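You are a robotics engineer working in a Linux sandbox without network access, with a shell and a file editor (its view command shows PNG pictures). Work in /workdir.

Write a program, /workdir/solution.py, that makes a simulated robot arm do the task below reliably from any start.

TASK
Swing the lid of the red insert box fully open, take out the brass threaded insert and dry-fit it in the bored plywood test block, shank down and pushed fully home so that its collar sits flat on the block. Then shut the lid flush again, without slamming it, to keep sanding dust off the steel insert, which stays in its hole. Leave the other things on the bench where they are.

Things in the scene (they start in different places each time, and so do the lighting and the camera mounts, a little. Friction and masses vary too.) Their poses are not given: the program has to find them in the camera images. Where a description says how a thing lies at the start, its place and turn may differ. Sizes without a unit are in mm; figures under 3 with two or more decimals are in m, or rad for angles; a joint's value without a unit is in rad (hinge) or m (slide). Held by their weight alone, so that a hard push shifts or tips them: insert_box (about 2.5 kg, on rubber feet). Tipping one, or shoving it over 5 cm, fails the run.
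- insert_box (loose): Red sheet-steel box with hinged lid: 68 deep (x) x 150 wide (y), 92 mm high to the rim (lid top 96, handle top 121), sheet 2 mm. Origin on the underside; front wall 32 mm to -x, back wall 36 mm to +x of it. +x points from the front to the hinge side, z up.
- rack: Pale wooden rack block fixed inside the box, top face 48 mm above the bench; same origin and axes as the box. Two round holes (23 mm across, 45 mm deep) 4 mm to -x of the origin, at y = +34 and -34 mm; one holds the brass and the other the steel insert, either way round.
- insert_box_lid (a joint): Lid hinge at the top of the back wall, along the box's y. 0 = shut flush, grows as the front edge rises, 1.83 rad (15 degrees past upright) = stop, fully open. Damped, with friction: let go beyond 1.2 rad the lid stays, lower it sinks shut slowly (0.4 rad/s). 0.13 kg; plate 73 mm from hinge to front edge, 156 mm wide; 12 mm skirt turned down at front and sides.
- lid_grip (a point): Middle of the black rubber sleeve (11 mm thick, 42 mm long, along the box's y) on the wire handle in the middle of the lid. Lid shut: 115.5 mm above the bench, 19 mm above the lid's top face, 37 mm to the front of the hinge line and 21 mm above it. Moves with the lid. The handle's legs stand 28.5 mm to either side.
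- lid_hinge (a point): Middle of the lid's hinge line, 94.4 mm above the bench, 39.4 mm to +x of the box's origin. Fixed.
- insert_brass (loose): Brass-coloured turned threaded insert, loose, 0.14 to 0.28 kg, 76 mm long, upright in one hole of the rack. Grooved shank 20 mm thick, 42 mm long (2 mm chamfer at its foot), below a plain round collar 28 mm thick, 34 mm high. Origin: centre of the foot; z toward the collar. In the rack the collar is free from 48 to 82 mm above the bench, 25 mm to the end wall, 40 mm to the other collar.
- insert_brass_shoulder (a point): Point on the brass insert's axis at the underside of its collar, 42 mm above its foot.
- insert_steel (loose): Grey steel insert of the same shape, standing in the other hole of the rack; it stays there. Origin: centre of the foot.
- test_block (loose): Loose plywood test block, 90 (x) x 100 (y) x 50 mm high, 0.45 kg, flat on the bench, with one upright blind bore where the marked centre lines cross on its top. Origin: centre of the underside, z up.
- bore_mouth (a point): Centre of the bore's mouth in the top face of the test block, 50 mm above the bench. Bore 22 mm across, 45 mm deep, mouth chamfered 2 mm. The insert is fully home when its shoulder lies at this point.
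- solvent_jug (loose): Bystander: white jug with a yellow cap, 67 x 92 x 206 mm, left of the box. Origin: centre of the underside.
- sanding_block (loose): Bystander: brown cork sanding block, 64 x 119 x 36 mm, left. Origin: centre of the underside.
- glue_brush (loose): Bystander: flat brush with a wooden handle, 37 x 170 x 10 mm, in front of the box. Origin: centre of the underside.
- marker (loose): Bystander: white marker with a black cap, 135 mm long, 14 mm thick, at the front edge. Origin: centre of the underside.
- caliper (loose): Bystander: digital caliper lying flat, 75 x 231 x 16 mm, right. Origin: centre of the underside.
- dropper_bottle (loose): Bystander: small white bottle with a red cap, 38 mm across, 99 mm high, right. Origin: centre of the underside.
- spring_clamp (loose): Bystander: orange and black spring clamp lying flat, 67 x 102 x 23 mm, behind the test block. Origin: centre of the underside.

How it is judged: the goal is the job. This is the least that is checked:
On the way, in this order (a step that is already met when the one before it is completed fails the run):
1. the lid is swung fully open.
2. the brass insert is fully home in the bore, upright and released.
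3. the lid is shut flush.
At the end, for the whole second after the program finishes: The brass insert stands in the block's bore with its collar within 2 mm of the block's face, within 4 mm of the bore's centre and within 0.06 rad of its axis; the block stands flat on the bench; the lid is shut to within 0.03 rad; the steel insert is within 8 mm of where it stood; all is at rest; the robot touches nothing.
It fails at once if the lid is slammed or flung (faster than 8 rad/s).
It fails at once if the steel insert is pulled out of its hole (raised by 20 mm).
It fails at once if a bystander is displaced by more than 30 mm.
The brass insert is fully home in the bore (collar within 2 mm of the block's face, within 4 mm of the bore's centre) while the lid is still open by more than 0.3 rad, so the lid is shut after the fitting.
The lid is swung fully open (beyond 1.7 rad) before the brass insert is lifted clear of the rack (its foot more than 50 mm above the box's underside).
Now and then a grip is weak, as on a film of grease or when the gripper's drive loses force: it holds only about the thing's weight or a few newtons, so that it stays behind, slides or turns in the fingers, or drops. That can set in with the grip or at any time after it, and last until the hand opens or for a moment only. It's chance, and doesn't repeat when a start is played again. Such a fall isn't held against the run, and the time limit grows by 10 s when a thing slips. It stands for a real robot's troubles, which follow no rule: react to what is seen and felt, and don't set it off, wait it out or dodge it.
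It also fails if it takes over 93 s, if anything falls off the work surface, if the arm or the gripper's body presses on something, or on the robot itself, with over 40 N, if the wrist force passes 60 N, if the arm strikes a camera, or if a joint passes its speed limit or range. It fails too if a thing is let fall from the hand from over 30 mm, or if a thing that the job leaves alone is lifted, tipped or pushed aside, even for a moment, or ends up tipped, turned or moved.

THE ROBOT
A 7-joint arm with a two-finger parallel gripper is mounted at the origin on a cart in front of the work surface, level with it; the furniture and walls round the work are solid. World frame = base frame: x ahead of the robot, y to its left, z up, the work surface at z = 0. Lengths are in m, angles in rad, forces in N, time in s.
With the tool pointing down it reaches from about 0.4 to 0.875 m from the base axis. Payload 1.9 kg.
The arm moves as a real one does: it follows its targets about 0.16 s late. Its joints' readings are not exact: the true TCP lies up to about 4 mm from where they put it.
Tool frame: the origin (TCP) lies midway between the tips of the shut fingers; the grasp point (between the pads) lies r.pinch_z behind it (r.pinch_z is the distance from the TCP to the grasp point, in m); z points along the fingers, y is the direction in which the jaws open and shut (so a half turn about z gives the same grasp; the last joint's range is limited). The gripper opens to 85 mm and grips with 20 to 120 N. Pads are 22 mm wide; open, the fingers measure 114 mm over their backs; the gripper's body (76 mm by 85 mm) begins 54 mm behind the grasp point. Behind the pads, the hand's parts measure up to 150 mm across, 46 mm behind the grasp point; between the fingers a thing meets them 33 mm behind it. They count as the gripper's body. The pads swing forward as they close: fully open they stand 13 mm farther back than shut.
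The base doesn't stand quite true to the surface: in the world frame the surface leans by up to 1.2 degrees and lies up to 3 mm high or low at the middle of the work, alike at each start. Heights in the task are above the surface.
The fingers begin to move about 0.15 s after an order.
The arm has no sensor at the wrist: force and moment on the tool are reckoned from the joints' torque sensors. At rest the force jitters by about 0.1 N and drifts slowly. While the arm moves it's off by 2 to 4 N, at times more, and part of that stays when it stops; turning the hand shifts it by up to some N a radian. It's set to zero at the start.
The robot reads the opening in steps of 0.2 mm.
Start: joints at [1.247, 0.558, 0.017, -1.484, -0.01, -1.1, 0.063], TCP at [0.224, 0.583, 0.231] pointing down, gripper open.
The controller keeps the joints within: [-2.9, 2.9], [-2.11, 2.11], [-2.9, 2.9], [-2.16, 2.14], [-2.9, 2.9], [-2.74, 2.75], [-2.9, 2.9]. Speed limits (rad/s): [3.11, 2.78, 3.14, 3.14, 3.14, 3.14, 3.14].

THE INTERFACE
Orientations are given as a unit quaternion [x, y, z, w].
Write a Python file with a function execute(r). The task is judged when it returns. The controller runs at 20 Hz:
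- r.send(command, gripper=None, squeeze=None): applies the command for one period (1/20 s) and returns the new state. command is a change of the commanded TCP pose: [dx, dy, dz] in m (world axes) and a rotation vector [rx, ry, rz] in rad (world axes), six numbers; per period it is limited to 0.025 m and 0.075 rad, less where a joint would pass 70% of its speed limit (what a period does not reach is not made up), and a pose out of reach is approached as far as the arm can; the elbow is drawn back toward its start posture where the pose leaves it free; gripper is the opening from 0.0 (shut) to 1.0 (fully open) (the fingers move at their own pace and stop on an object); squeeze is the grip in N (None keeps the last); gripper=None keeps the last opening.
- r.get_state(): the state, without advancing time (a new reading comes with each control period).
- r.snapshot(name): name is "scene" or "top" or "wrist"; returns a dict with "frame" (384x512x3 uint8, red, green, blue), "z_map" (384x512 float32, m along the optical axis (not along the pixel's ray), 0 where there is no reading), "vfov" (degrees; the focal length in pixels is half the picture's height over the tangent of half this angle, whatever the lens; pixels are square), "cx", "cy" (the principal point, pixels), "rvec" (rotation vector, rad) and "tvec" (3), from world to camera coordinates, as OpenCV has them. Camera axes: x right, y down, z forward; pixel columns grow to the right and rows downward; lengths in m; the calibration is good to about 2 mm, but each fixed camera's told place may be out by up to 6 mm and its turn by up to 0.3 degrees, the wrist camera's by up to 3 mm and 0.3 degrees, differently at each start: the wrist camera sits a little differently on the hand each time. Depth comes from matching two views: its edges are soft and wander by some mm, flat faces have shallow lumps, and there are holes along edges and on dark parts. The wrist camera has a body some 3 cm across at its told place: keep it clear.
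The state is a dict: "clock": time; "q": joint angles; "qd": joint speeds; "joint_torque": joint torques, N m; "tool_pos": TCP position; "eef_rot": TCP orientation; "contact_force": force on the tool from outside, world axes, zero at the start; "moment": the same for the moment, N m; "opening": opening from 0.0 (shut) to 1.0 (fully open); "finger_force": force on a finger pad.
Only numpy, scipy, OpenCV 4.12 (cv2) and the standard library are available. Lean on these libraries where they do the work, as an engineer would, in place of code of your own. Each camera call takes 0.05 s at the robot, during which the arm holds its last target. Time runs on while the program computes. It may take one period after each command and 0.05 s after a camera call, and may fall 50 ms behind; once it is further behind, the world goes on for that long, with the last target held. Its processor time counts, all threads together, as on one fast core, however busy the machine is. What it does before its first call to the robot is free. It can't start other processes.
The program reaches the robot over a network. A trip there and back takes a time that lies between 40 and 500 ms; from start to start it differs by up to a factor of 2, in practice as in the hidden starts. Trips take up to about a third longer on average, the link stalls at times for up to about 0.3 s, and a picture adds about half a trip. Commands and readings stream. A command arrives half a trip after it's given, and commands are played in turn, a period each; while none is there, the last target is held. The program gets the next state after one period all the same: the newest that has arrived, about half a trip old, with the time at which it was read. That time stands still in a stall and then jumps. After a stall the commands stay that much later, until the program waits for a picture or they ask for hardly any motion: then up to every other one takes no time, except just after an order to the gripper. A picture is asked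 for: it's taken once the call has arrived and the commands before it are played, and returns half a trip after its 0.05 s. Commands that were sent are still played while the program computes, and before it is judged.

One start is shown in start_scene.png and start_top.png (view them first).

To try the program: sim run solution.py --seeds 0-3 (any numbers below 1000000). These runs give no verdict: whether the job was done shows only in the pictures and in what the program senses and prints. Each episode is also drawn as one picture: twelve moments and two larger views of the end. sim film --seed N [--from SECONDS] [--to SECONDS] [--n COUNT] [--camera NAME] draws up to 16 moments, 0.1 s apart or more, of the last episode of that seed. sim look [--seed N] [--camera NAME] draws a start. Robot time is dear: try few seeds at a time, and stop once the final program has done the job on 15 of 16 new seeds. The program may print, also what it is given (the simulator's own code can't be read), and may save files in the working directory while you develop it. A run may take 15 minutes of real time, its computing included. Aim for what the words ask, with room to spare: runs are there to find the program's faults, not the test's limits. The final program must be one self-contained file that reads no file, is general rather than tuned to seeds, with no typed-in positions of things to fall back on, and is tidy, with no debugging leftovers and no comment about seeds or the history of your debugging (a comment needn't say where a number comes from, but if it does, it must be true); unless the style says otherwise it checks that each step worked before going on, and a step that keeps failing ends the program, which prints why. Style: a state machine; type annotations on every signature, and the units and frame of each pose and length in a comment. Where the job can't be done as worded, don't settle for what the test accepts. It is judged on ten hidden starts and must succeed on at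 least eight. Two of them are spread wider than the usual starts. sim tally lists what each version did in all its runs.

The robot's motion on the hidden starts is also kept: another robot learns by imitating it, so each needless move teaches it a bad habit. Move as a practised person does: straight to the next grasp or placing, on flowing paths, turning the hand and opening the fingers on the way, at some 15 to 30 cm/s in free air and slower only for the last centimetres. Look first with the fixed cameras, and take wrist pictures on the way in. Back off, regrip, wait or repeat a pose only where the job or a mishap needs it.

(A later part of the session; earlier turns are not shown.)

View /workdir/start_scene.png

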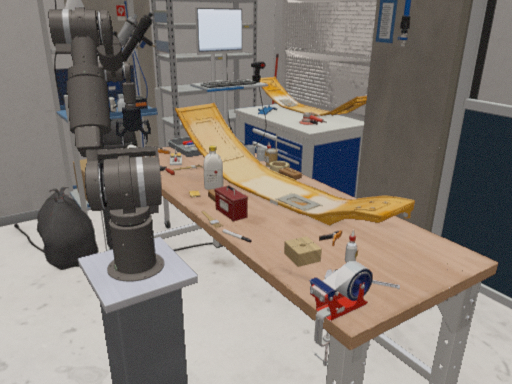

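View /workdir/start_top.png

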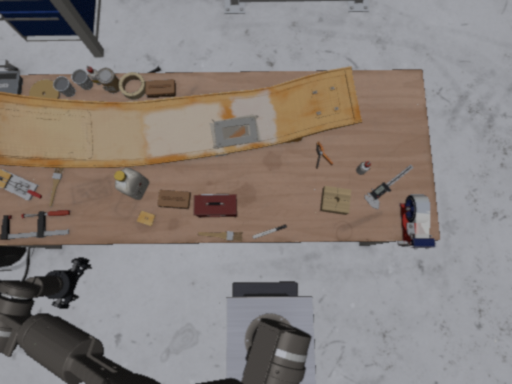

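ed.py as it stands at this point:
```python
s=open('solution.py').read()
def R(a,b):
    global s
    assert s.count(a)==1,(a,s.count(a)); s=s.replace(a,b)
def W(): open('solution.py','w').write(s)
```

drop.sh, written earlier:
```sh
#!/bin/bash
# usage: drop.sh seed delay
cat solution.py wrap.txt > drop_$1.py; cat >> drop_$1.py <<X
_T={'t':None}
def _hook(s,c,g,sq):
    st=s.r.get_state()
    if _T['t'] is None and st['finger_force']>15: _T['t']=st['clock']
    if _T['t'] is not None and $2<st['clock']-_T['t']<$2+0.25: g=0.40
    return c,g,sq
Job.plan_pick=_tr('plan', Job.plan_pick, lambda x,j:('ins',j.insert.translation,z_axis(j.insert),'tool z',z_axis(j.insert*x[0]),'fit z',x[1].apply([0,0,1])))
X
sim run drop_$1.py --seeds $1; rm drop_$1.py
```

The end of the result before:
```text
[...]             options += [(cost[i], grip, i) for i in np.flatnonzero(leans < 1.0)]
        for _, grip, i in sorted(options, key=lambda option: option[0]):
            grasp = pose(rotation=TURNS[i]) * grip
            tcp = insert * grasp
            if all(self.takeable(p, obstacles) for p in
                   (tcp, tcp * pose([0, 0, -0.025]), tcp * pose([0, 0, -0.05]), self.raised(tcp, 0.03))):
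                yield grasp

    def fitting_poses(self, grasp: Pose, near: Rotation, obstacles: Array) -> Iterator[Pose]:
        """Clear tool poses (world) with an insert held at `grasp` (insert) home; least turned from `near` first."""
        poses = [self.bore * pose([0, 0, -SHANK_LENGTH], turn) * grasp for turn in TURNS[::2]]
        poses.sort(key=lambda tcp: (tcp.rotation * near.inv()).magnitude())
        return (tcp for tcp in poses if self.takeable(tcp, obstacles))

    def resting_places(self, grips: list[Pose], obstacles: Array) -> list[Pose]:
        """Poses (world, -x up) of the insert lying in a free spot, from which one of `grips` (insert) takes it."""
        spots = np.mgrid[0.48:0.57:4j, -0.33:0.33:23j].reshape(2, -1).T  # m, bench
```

```bash
cd /workdir; python3 - <<'E'
from ed import *
R('''    return points[(np.abs(points[:, 1]) < 0.07) & (points[:, 2] > -0.004) & (radius > radii[0]) & (radius < radii[1])][:, ::2]
''','''    above_rim = (np.abs(points[:, 1]) < 0.07) & (points[:, 2] > -0.004)
    return points[above_rim & (radius > radii[0]) & (radius < radii[1])][:, ::2]
''')
R('''        for share, rotation in zip(shares, Slerp([0, 1], Rotation.concatenate([start.rotation, goal.rotation]))(shares)):
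''','''        rotations = Slerp([0, 1], Rotation.concatenate([start.rotation, goal.rotation]))(shares)
        for share, rotation in zip(shares, rotations):
''')
R('''        tops = [(np.hypot(cloud[..., 0] - x, cloud[..., 1] - y) < 0.016) & (np.abs(cloud[..., 2] - z - INSERT_LENGTH) < 0.004)
                for x, y, z in SEATS]
''','''        level = np.abs(cloud[..., 2] - SEATS[0, 2] - INSERT_LENGTH) < 0.004
        tops = [level & (np.hypot(cloud[..., 0] - x, cloud[..., 1] - y) < 0.016) for x, y, _ in SEATS]
''')
R('''and shut the jaws; False if something is in the way."""''','''and shut the jaws; False if blocked."""''')
R('''        insert = track_insert(view, brass_pixels(view, self.blue_limit), self.bore * pose([0, 0, -SHANK_LENGTH]), 0.01, UPRIGHT)
''','''        seated = self.bore * pose([0, 0, -SHANK_LENGTH])  # world
        insert = track_insert(view, brass_pixels(view, self.blue_limit), seated, 0.01, UPRIGHT)
''')
R('''                self.insert = found
                arm.hold(0.3)''','''                self.insert, before = found, found.apply(GRIP_POINT)  # world
                arm.hold(0.3)''')
R("found.apply(GRIP_POINT) - self.insert.apply(GRIP_POINT)) < 0.0015","found.apply(GRIP_POINT) - before) < 0.0015")
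R('''        for _ in range(30):
            if stopped or''','''        for _ in range(30):  # enter only once the foot is lined up with the mouth
            if stopped or''')
R('''        home = -SHANK_LENGTH
''','''        home = -SHANK_LENGTH  # m, bore z; the arm is stiff, so the collar is brought to the face at a creep
''')
R('''        if not seen:
            self.arm.move(self.raised''','''        if not seen:  # try from a little aside
            self.arm.move(self.raised''')
R('''        y = float(arm.goal.translation[1])
''','''        y = float(arm.goal.translation[1])  # m, world; the first look is from where the hand is
''')
R('''        """Measure the bore and the held''','''        """Measure the bore and the held''')
R('''# ---------------------------------------------------------------- geometry''','''# ---------------------------------------------------------------- geometry''')
R('''  tool    origin at the TCP, z along the fingers, y along the jaws, the camera on the +x side
''','''  tool    origin at the TCP, z along the fingers, y along the jaws, the camera on the +x side
Points passed to `over_box` are in the box frame; in `a * pose(offset)` the offset is in the frame of `a`.
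''')
R('''        def guard() -> bool:
            return pressed()''','''        def guard() -> bool:
            """Stop on a firm contact, or if the insert is gone."""
            return pressed()''')
R('''    def contrast(shifts: Array) -> Array:
''','''    def contrast(shifts: Array) -> Array:
        """Edge strength along the outline for each trial shift (m, tool)."""
''')
R('''    def darkness(trials: Array) -> Array:
''','''    def darkness(trials: Array) -> Array:
        """Line strength at the marks for each trial x, y (m, bore) and yaw (rad)."""
''')
R('''    def placed(x: Array) -> tuple[Array, Array]:
''','''    def placed(x: Array) -> tuple[Array, Array]:
        """Foot (m) and axis in the guessed frame, for a shift of the grip point (m) and two slopes."""
''')
R('''    def misfit(x: Array) -> Array:
''','''    def misfit(x: Array) -> Array:
        """Distances (m) of the surface points and the outline's rays from the insert."""
''')
W()
E
awk 'length>120{print FNR}' solution.py
cat > h3.txt <<'E'
_h=hand_is_clear
hand_is_clear=lambda t,o: False if len(o)==len(open_box_points()) else _h(t,o)
E
cat solution.py wrap.txt h3.txt > d1.py; sim run d1.py --seeds 15 > o1 & ./drop.sh 14 0.75 > o2 & wait; cat o1 o2
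```

```text
seed 15: ran (21.12 s)
  peaks (forces smoothed over 0.04 s; joint_speed as a share of its limit): {'wrist_N': 39.16, 'joint_speed': 0.38}
  printed:
        face 1.578
        edge 1.848
        boxshift [-0.6902  1.1151  0.0886] blue 0.474 box [ 0.5377  0.1289 -0.0011]
        fit (True, array([ 0.0021, -0.001 ,  0.0548]), array([-0.0087,  0.0142, -0.9999]))
        gap (0.9, array([-0.2009, -0.2198]))
        gap (-0.2, array([ 0.2021, -0.7839]))
        face 0.004
    Done at 19.6 s.
    data/r_215490496.pkl
seed 15 drawn, picture: /workdir/pics/film_48_15.png
1 run
seed 14: ran (24.84 s, 0.09 s of it while the program computed)
  peaks (forces smoothed over 0.04 s; joint_speed as a share of its limit): {'wrist_N': 26.98, 'joint_speed': 0.4}
  printed:
        face 1.535
        edge 1.849
        boxshift [ 0.4622 -0.1948 -0.2983] blue 0.479 box [ 0.5139 -0.0056  0.0017]
    10.8 s: the insert slipped from the fingers; on to FIND_INSERT.
        gap (-0.7, array([-170.763 ,   85.5606]))
        edge 1.825
        boxshift [ 1.6625 -0.2988  0.4883] blue 0.488 box [ 0.5156 -0.0054  0.0022]
        fit (True, array([0.0025, 0.0007, 0.0559]), array([-0.028 , -0.0134, -0.9995]))
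        gap (-0.2, array([-0.0292,  0.0457]))
        gap (-0.4, array([ 0.1932, -0.0023]))
        face -0.003
    Done at 23.4 s.
    data/r_215511748.pkl
seed 14 drawn, picture: /workdir/pics/film_47_14.png
1 run
```

```bash
cd /workdir; python3 - <<'E'
from ed import *
R("(home + 0.006, SLOW), (home + 0.002, 0.02), (home - 0.003, 0.0045))","(home + 0.007, SLOW), (home + 0.003, 0.02), (home - 0.003, 0.005))")
W()
E
sim run solution.py --seeds 1000-1007
```

```text
seed 1000: ran (23.98 s)
  peaks (forces smoothed over 0.04 s; joint_speed as a share of its limit): {'wrist_N': 27.5, 'joint_speed': 0.37}
  printed:
    10.3 s: the insert slipped from the fingers; on to FIND_INSERT.
    Done at 22.6 s.
seed 1001: ran (20.99 s)
  peaks (forces smoothed over 0.04 s; joint_speed as a share of its limit): {'wrist_N': 27.73, 'joint_speed': 0.34}
  printed:
    Done at 19.5 s.
seed 1002: ran (22.69 s)
  peaks (forces smoothed over 0.04 s; joint_speed as a share of its limit): {'wrist_N': 26.13, 'joint_speed': 0.38}
  printed:
    Done at 21.3 s.
seed 1003: ran (20.37 s)
  peaks (forces smoothed over 0.04 s; joint_speed as a share of its limit): {'wrist_N': 28.59, 'joint_speed': 0.34}
  printed:
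    Done at 18.9 s.
seed 1004: ran (20.46 s)
  peaks (forces smoothed over 0.04 s; joint_speed as a share of its limit): {'wrist_N': 20.92, 'joint_speed': 0.38}
  printed:
    Done at 19.0 s.
seed 1005: ran (20.27 s)
  peaks (forces smoothed over 0.04 s; joint_speed as a share of its limit): {'wrist_N': 27.17, 'joint_speed': 0.37}
  printed:
    Done at 18.8 s.
seed 1006: ran (20.78 s)
  peaks (forces smoothed over 0.04 s; joint_speed as a share of its limit): {'wrist_N': 21.07, 'joint_speed': 0.42}
  printed:
    Done at 19.3 s.
seed 1007: ran (23.02 s)
  peaks (forces smoothed over 0.04 s; joint_speed as a share of its limit): {'wrist_N': 26.18, 'joint_speed': 0.37}
  printed:
    10.2 s: the insert slipped from the fingers; on to FIND_INSERT.
    Done at 21.6 s.
seed 1000 drawn, picture: /workdir/pics/film_56_1000.png
seed 1001 drawn, picture: /workdir/pics/film_56_1001.png
seed 1002 drawn, picture: /workdir/pics/film_56_1002.png
seed 1003 drawn, picture: /workdir/pics/film_56_1003.png
seed 1004 drawn, picture: /workdir/pics/film_56_1004.png
seed 1005 drawn, picture: /workdir/pics/film_56_1005.png
seed 1006 drawn, picture: /workdir/pics/film_56_1006.png
seed 1007 drawn, picture: /workdir/pics/film_56_1007.png
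8 run
```

```bash
cd /workdir; sim run solution.py --seeds 1008-1015; python3 - <<'E'
import cv2,glob,numpy as np
for k,r in(('a',range(1000,1008)),('b',range(1008,1016))):
    ims=[cv2.putText(cv2.resize(cv2.imread(glob.glob('pics/film_*_%d.png'%s)[0])[675:],None,fx=.82,fy=.82),str(s),(5,50),0,1,(0,255,0),2) for s in r]
    cv2.imwrite(k+'.png',np.vstack([np.hstack(ims[i:i+2]) for i in range(0,8,2)]))
E
```

View /workdir/a.png

View /workdir/b.png

```text
seed 1008: ran (20.97 s)
  peaks (forces smoothed over 0.04 s; joint_speed as a share of its limit): {'wrist_N': 27.83, 'joint_speed': 0.37}
  printed:
    Done at 19.5 s.
seed 1009: ran (21.16 s)
  peaks (forces smoothed over 0.04 s; joint_speed as a share of its limit): {'wrist_N': 23.31, 'joint_speed': 0.41}
  printed:
    Done at 19.7 s.
seed 1010: ran (21.88 s)
  peaks (forces smoothed over 0.04 s; joint_speed as a share of its limit): {'wrist_N': 30.03, 'joint_speed': 0.45}
  printed:
    Done at 20.4 s.
seed 1011: ran (22.33 s)
  peaks (forces smoothed over 0.04 s; joint_speed as a share of its limit): {'wrist_N': 24.65, 'joint_speed': 0.38}
  printed:
    Done at 20.9 s.
seed 1012: ran (20.52 s)
  peaks (forces smoothed over 0.04 s; joint_speed as a share of its limit): {'wrist_N': 20.41, 'joint_speed': 0.34}
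  printed:
    Done at 19.1 s.
seed 1013: ran (20.01 s)
  peaks (forces smoothed over 0.04 s; joint_speed as a share of its limit): {'wrist_N': 26.99, 'joint_speed': 0.39}
  printed:
    Done at 18.6 s.
seed 1014: ran (22.12 s)
  peaks (forces smoothed over 0.04 s; joint_speed as a share of its limit): {'wrist_N': 25.64, 'joint_speed': 0.36}
  printed:
    Done at 20.7 s.
seed 1015: ran (21.32 s)
  peaks (forces smoothed over 0.04 s; joint_speed as a share of its limit): {'wrist_N': 18.44, 'joint_speed': 0.45}
  printed:
    Done at 19.9 s.
seed 1008 drawn, picture: /workdir/pics/film_64_1008.png
seed 1009 drawn, picture: /workdir/pics/film_64_1009.png
seed 1010 drawn, picture: /workdir/pics/film_64_1010.png
seed 1011 drawn, picture: /workdir/pics/film_64_1011.png
seed 1012 drawn, picture: /workdir/pics/film_64_1012.png
seed 1013 drawn, picture: /workdir/pics/film_64_1013.png
seed 1014 drawn, picture: /workdir/pics/film_64_1014.png
seed 1015 drawn, picture: /workdir/pics/film_64_1015.png
8 run
```

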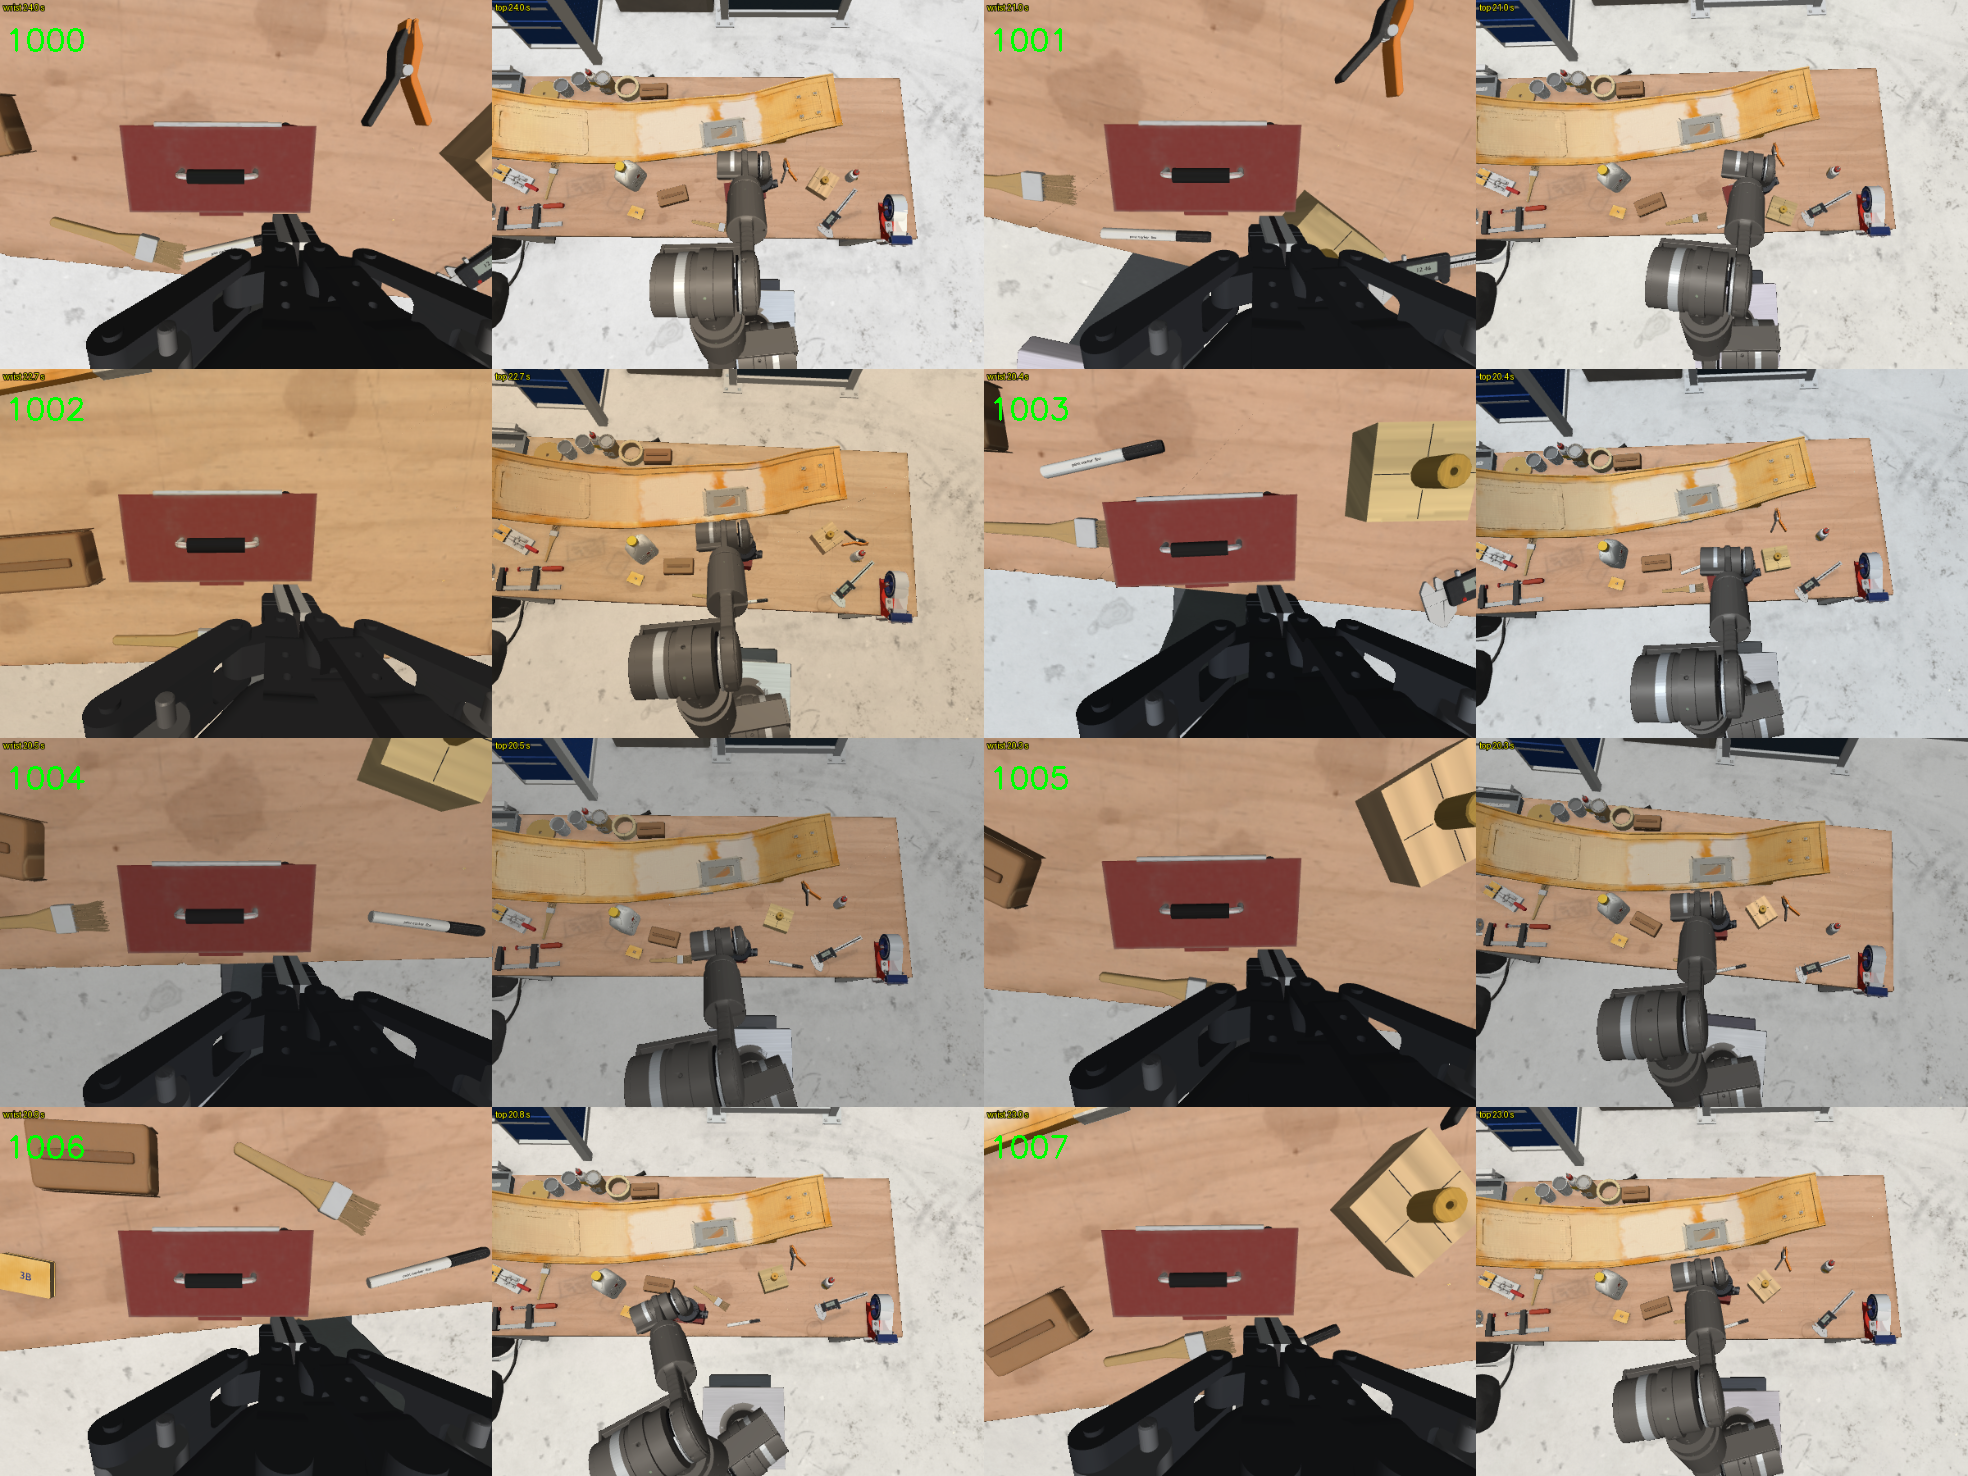

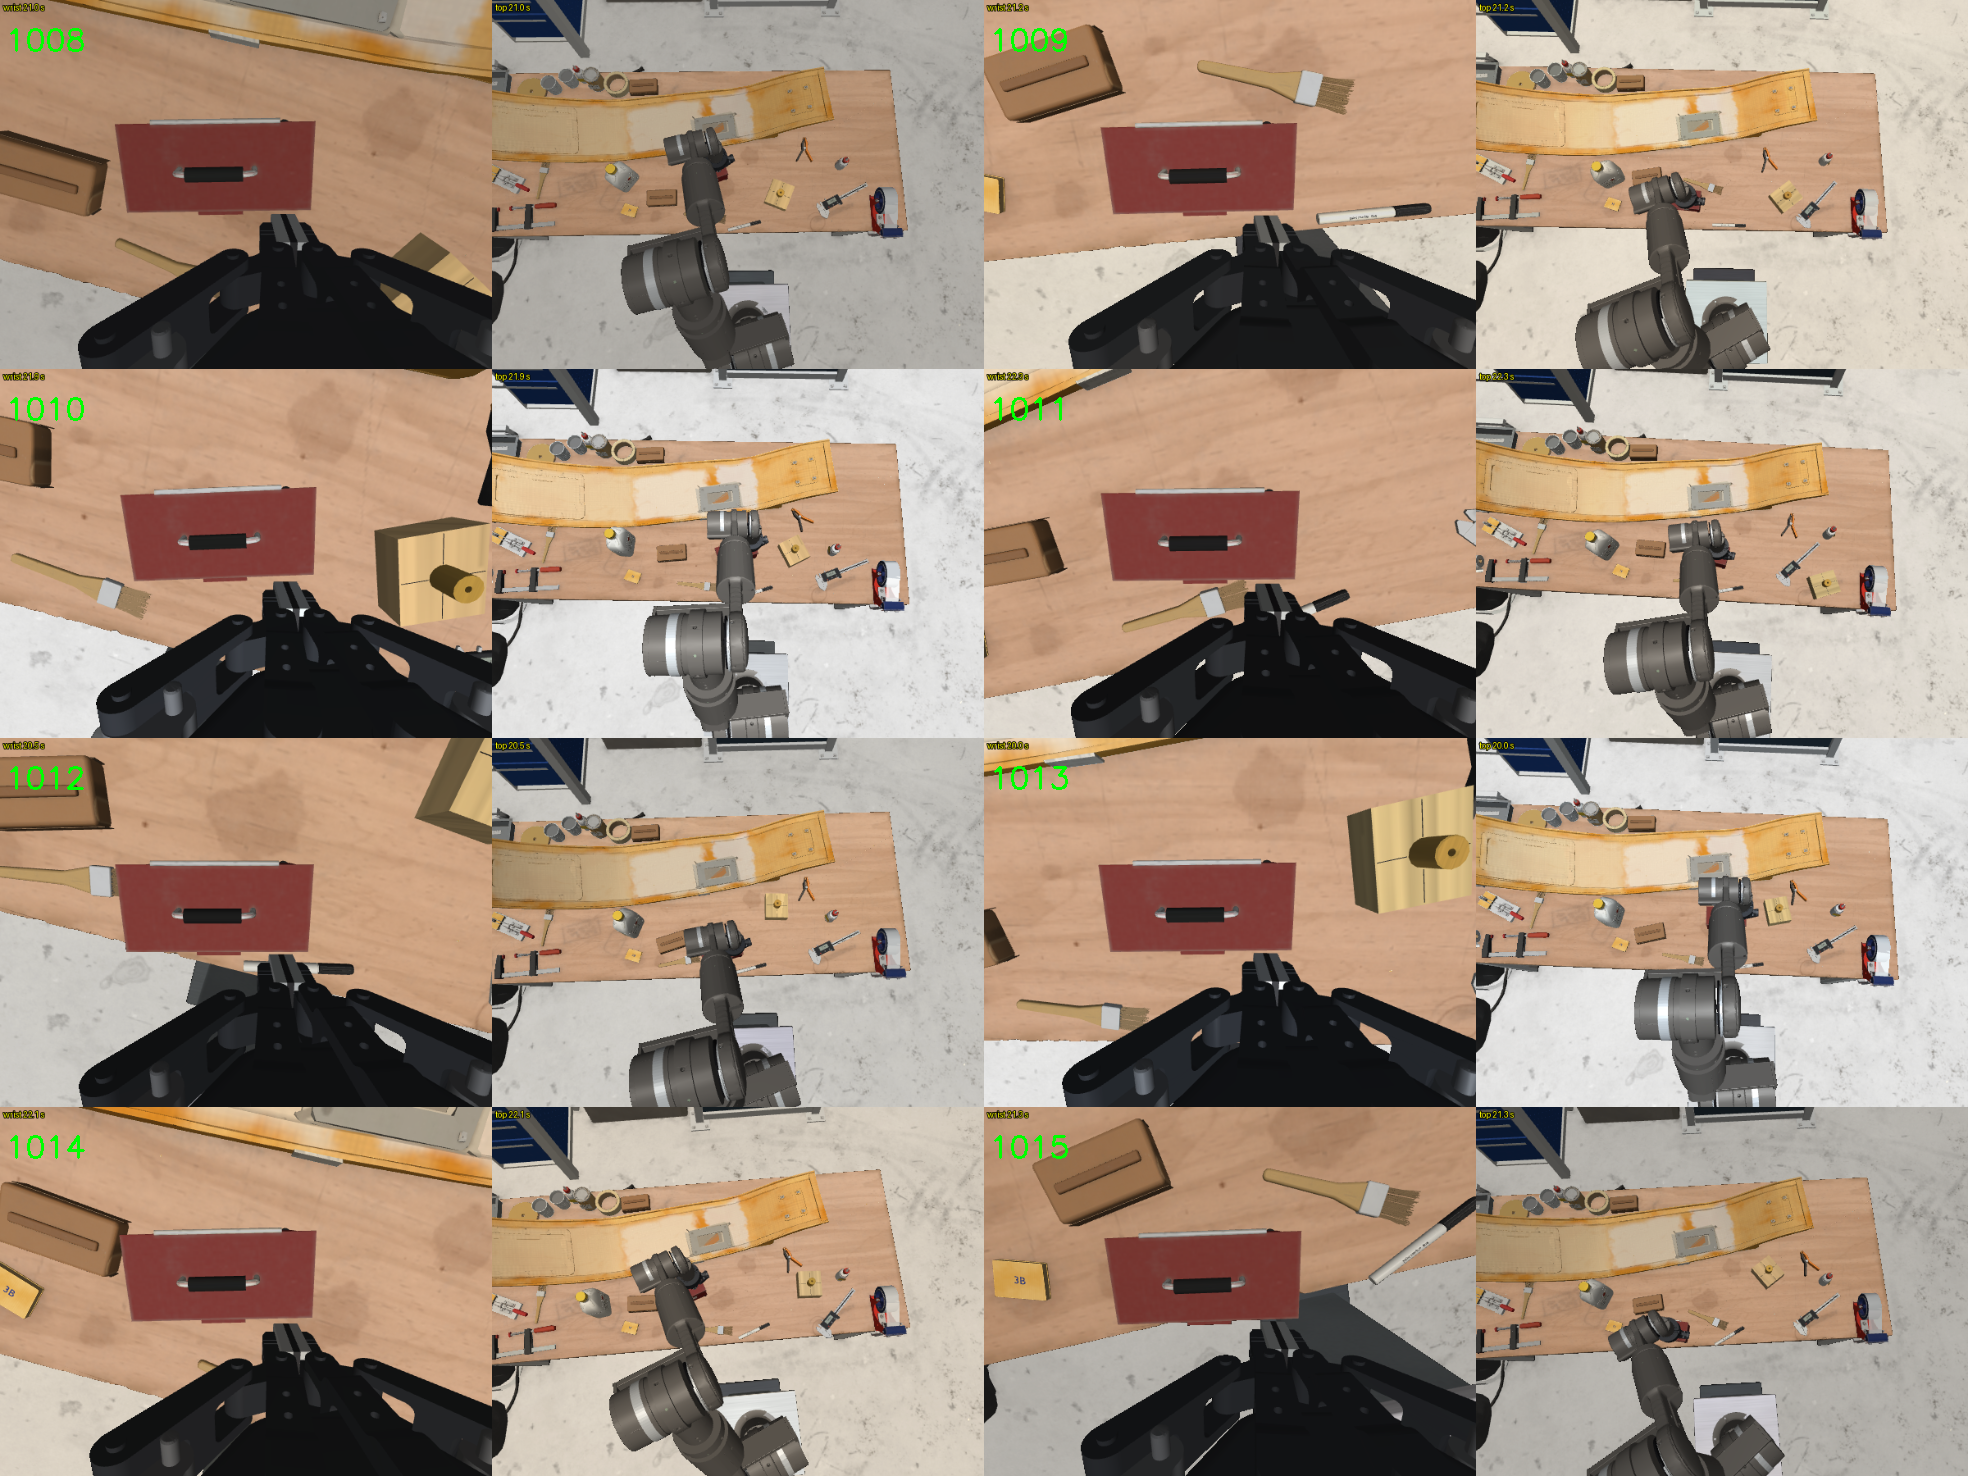

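```bash
cd /workdir; python3 - <<'E'
import ast,re
s=open('solution.py').read();t=ast.parse(s)
print([f.name for f in ast.walk(t) if isinstance(f,ast.FunctionDef) and (f.returns is None or any(a.annotation is None and a.arg!='self' for a in f.args.args))])
print([n for n in re.findall(r'^(?:def )?([A-Za-z_]+)\b',s,re.M) if len(re.findall(r'\b'+n+r'\b',s))<2 and n[0] not in 'fi'], re.findall(r'seed|debug|open\(|pickle',s))
E
sim tally | tail -30; mkdir -p dev; mv *.txt *.sh o? [abc].png dev/ 2>/dev/null; for f in *.py; do [ $f != solution.py ] && mv $f dev/; done; ls
```

```text
[]
['Units', 'execute'] []
versions 1-16: 37 runs
version 17, drop_7.py: 1 runs, on seeds 7; peak wrist force 20 N, highest fall 90 mm, largest shift of a thing to be left alone 3 mm
version 18, drop_6.py: 1 runs, on seeds 6; peak wrist force 24 N, highest fall 32 mm, largest shift of a thing to be left alone 2 mm
version 19, drop_11.py: 1 runs, on seeds 11; peak wrist force 22 N, highest fall 79 mm, largest shift of a thing to be left alone 26 mm
version 20, drop_9.py: 1 runs, on seeds 9; peak wrist force 18 N, highest fall 86 mm, largest shift of a thing to be left alone 0 mm
version 21, drop_7.py: 1 runs, on seeds 7; peak wrist force 20 N, highest fall 62 mm, largest shift of a thing to be left alone 47 mm
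version 22, d1.py: 1 runs, on seeds 6; peak wrist force 19 N, highest fall 0 mm, largest shift of a thing to be left alone 0 mm
version 23, d2.py: 1 runs, on seeds 12; peak wrist force 24 N, highest fall 0 mm, largest shift of a thing to be left alone 0 mm
version 24, drop_13.py: 1 runs, on seeds 13; peak wrist force 25 N, highest fall 76 mm, largest shift of a thing to be left alone 0 mm
version 25, drop_7.py: 1 runs, on seeds 7; peak wrist force 24 N, highest fall 60 mm, largest shift of a thing to be left alone 62 mm
version 26, d1.py: 1 runs, on seeds 15; peak wrist force 39 N, highest fall 0 mm, largest shift of a thing to be left alone 0 mm
version 27, drop_14.py: 1 runs, on seeds 14; peak wrist force 27 N, highest fall 8 mm, largest shift of a thing to be left alone 0 mm
version 28, solution.py as it stands: 16 runs, on seeds 1000-1015; peak wrist force 30 N, highest fall 0 mm, largest shift of a thing to be left alone 0 mm
data
dev
pics
solution.py
start_scene.png
start_top.png
```

```bash
cd /workdir; python3 - <<'E'
import pickle,cv2,numpy as np
rows=[]
for f in('215187924','215253889','215379344'):
    P=pickle.load(open('data/r_%s.pkl'%f,'rb'))['pics']
    top=cv2.resize(P[0][1]['frame'][120:255,220:400],(512,384),interpolation=cv2.INTER_CUBIC)
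    rows.append(np.hstack([top,P[5][1]['frame'],P[7][1]['frame'],P[-1][1]['frame']])[...,::-1])
cv2.imwrite('dev/a.png',np.vstack(rows))
E
```

View /workdir/dev/a.png

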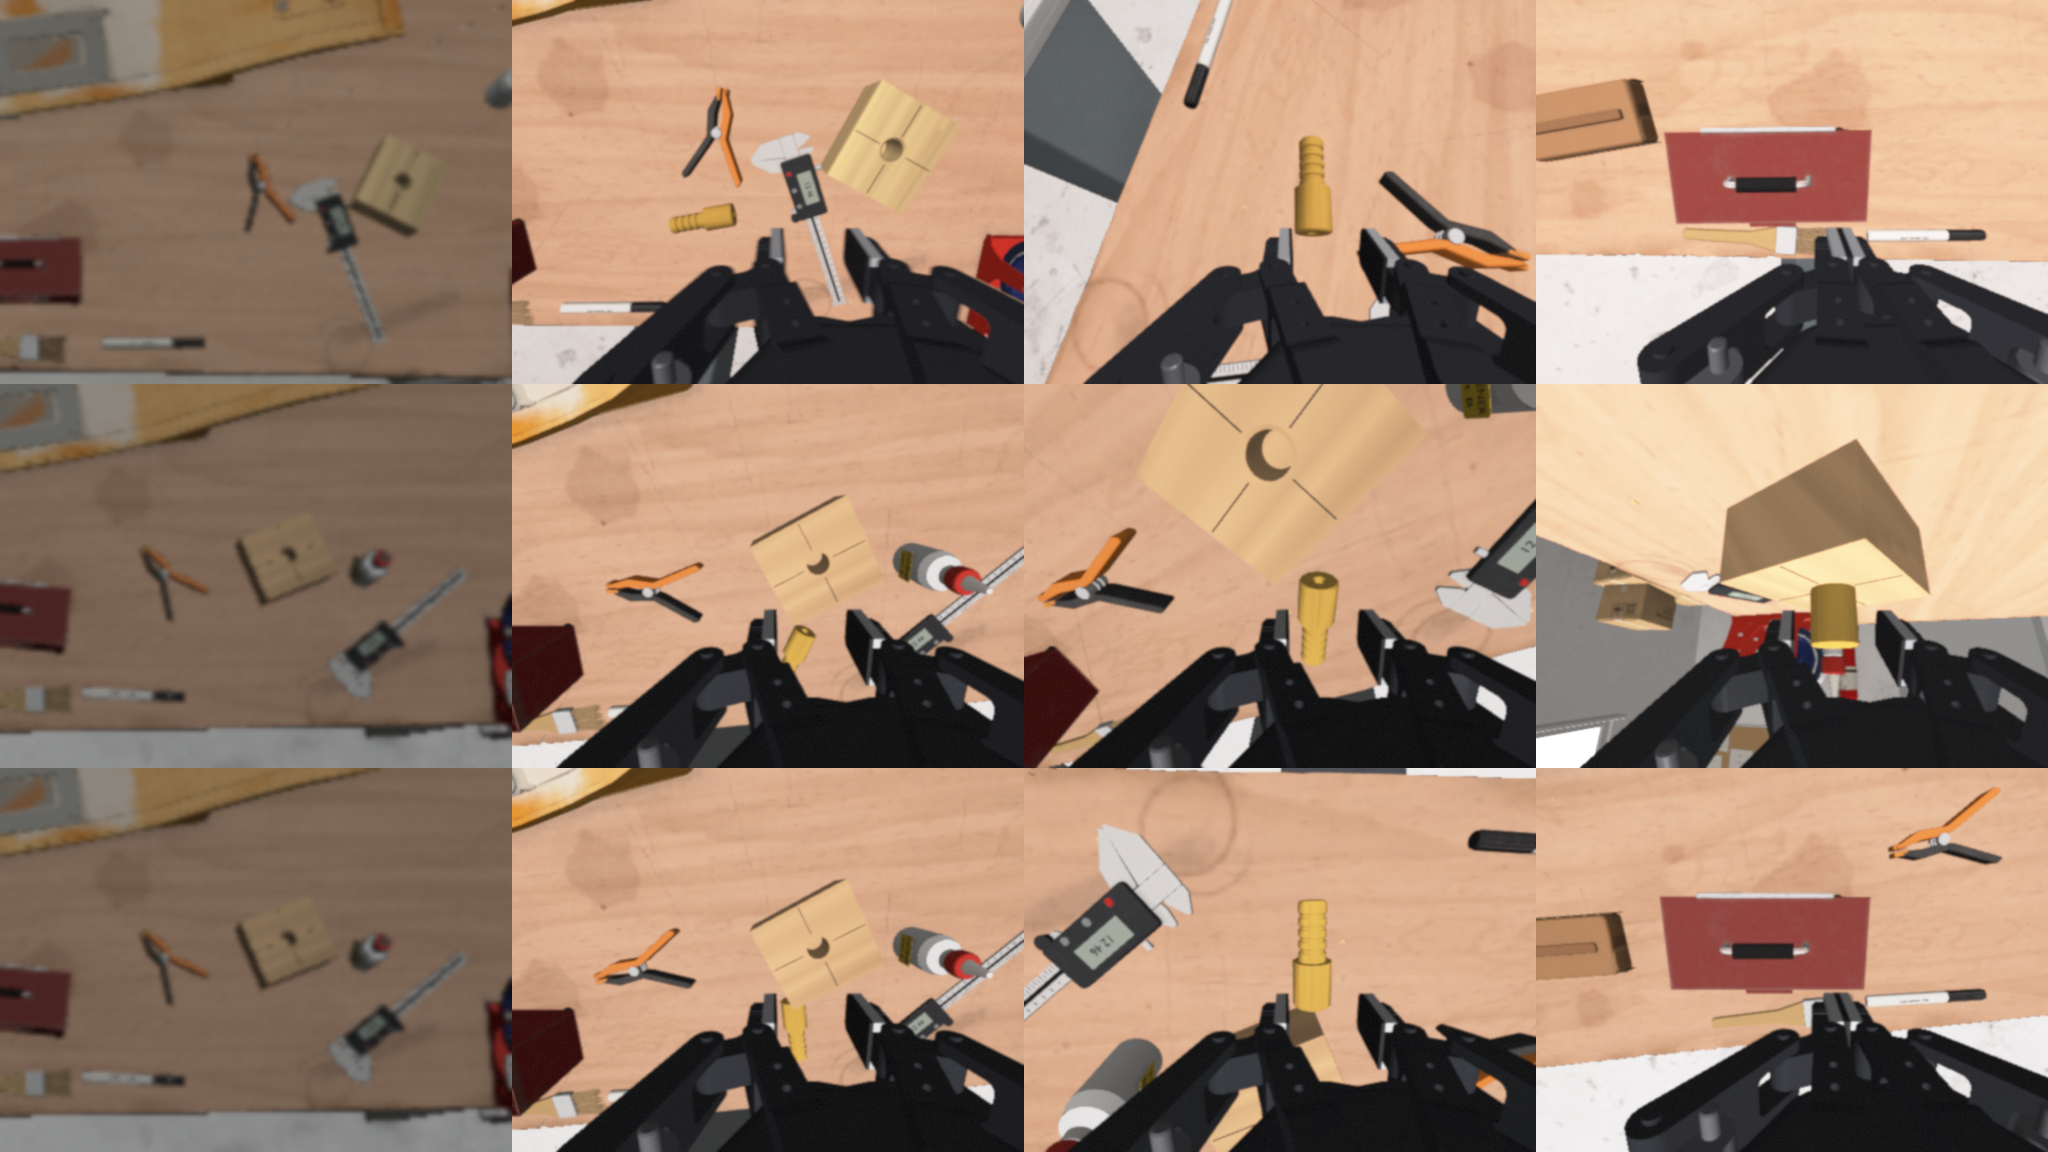

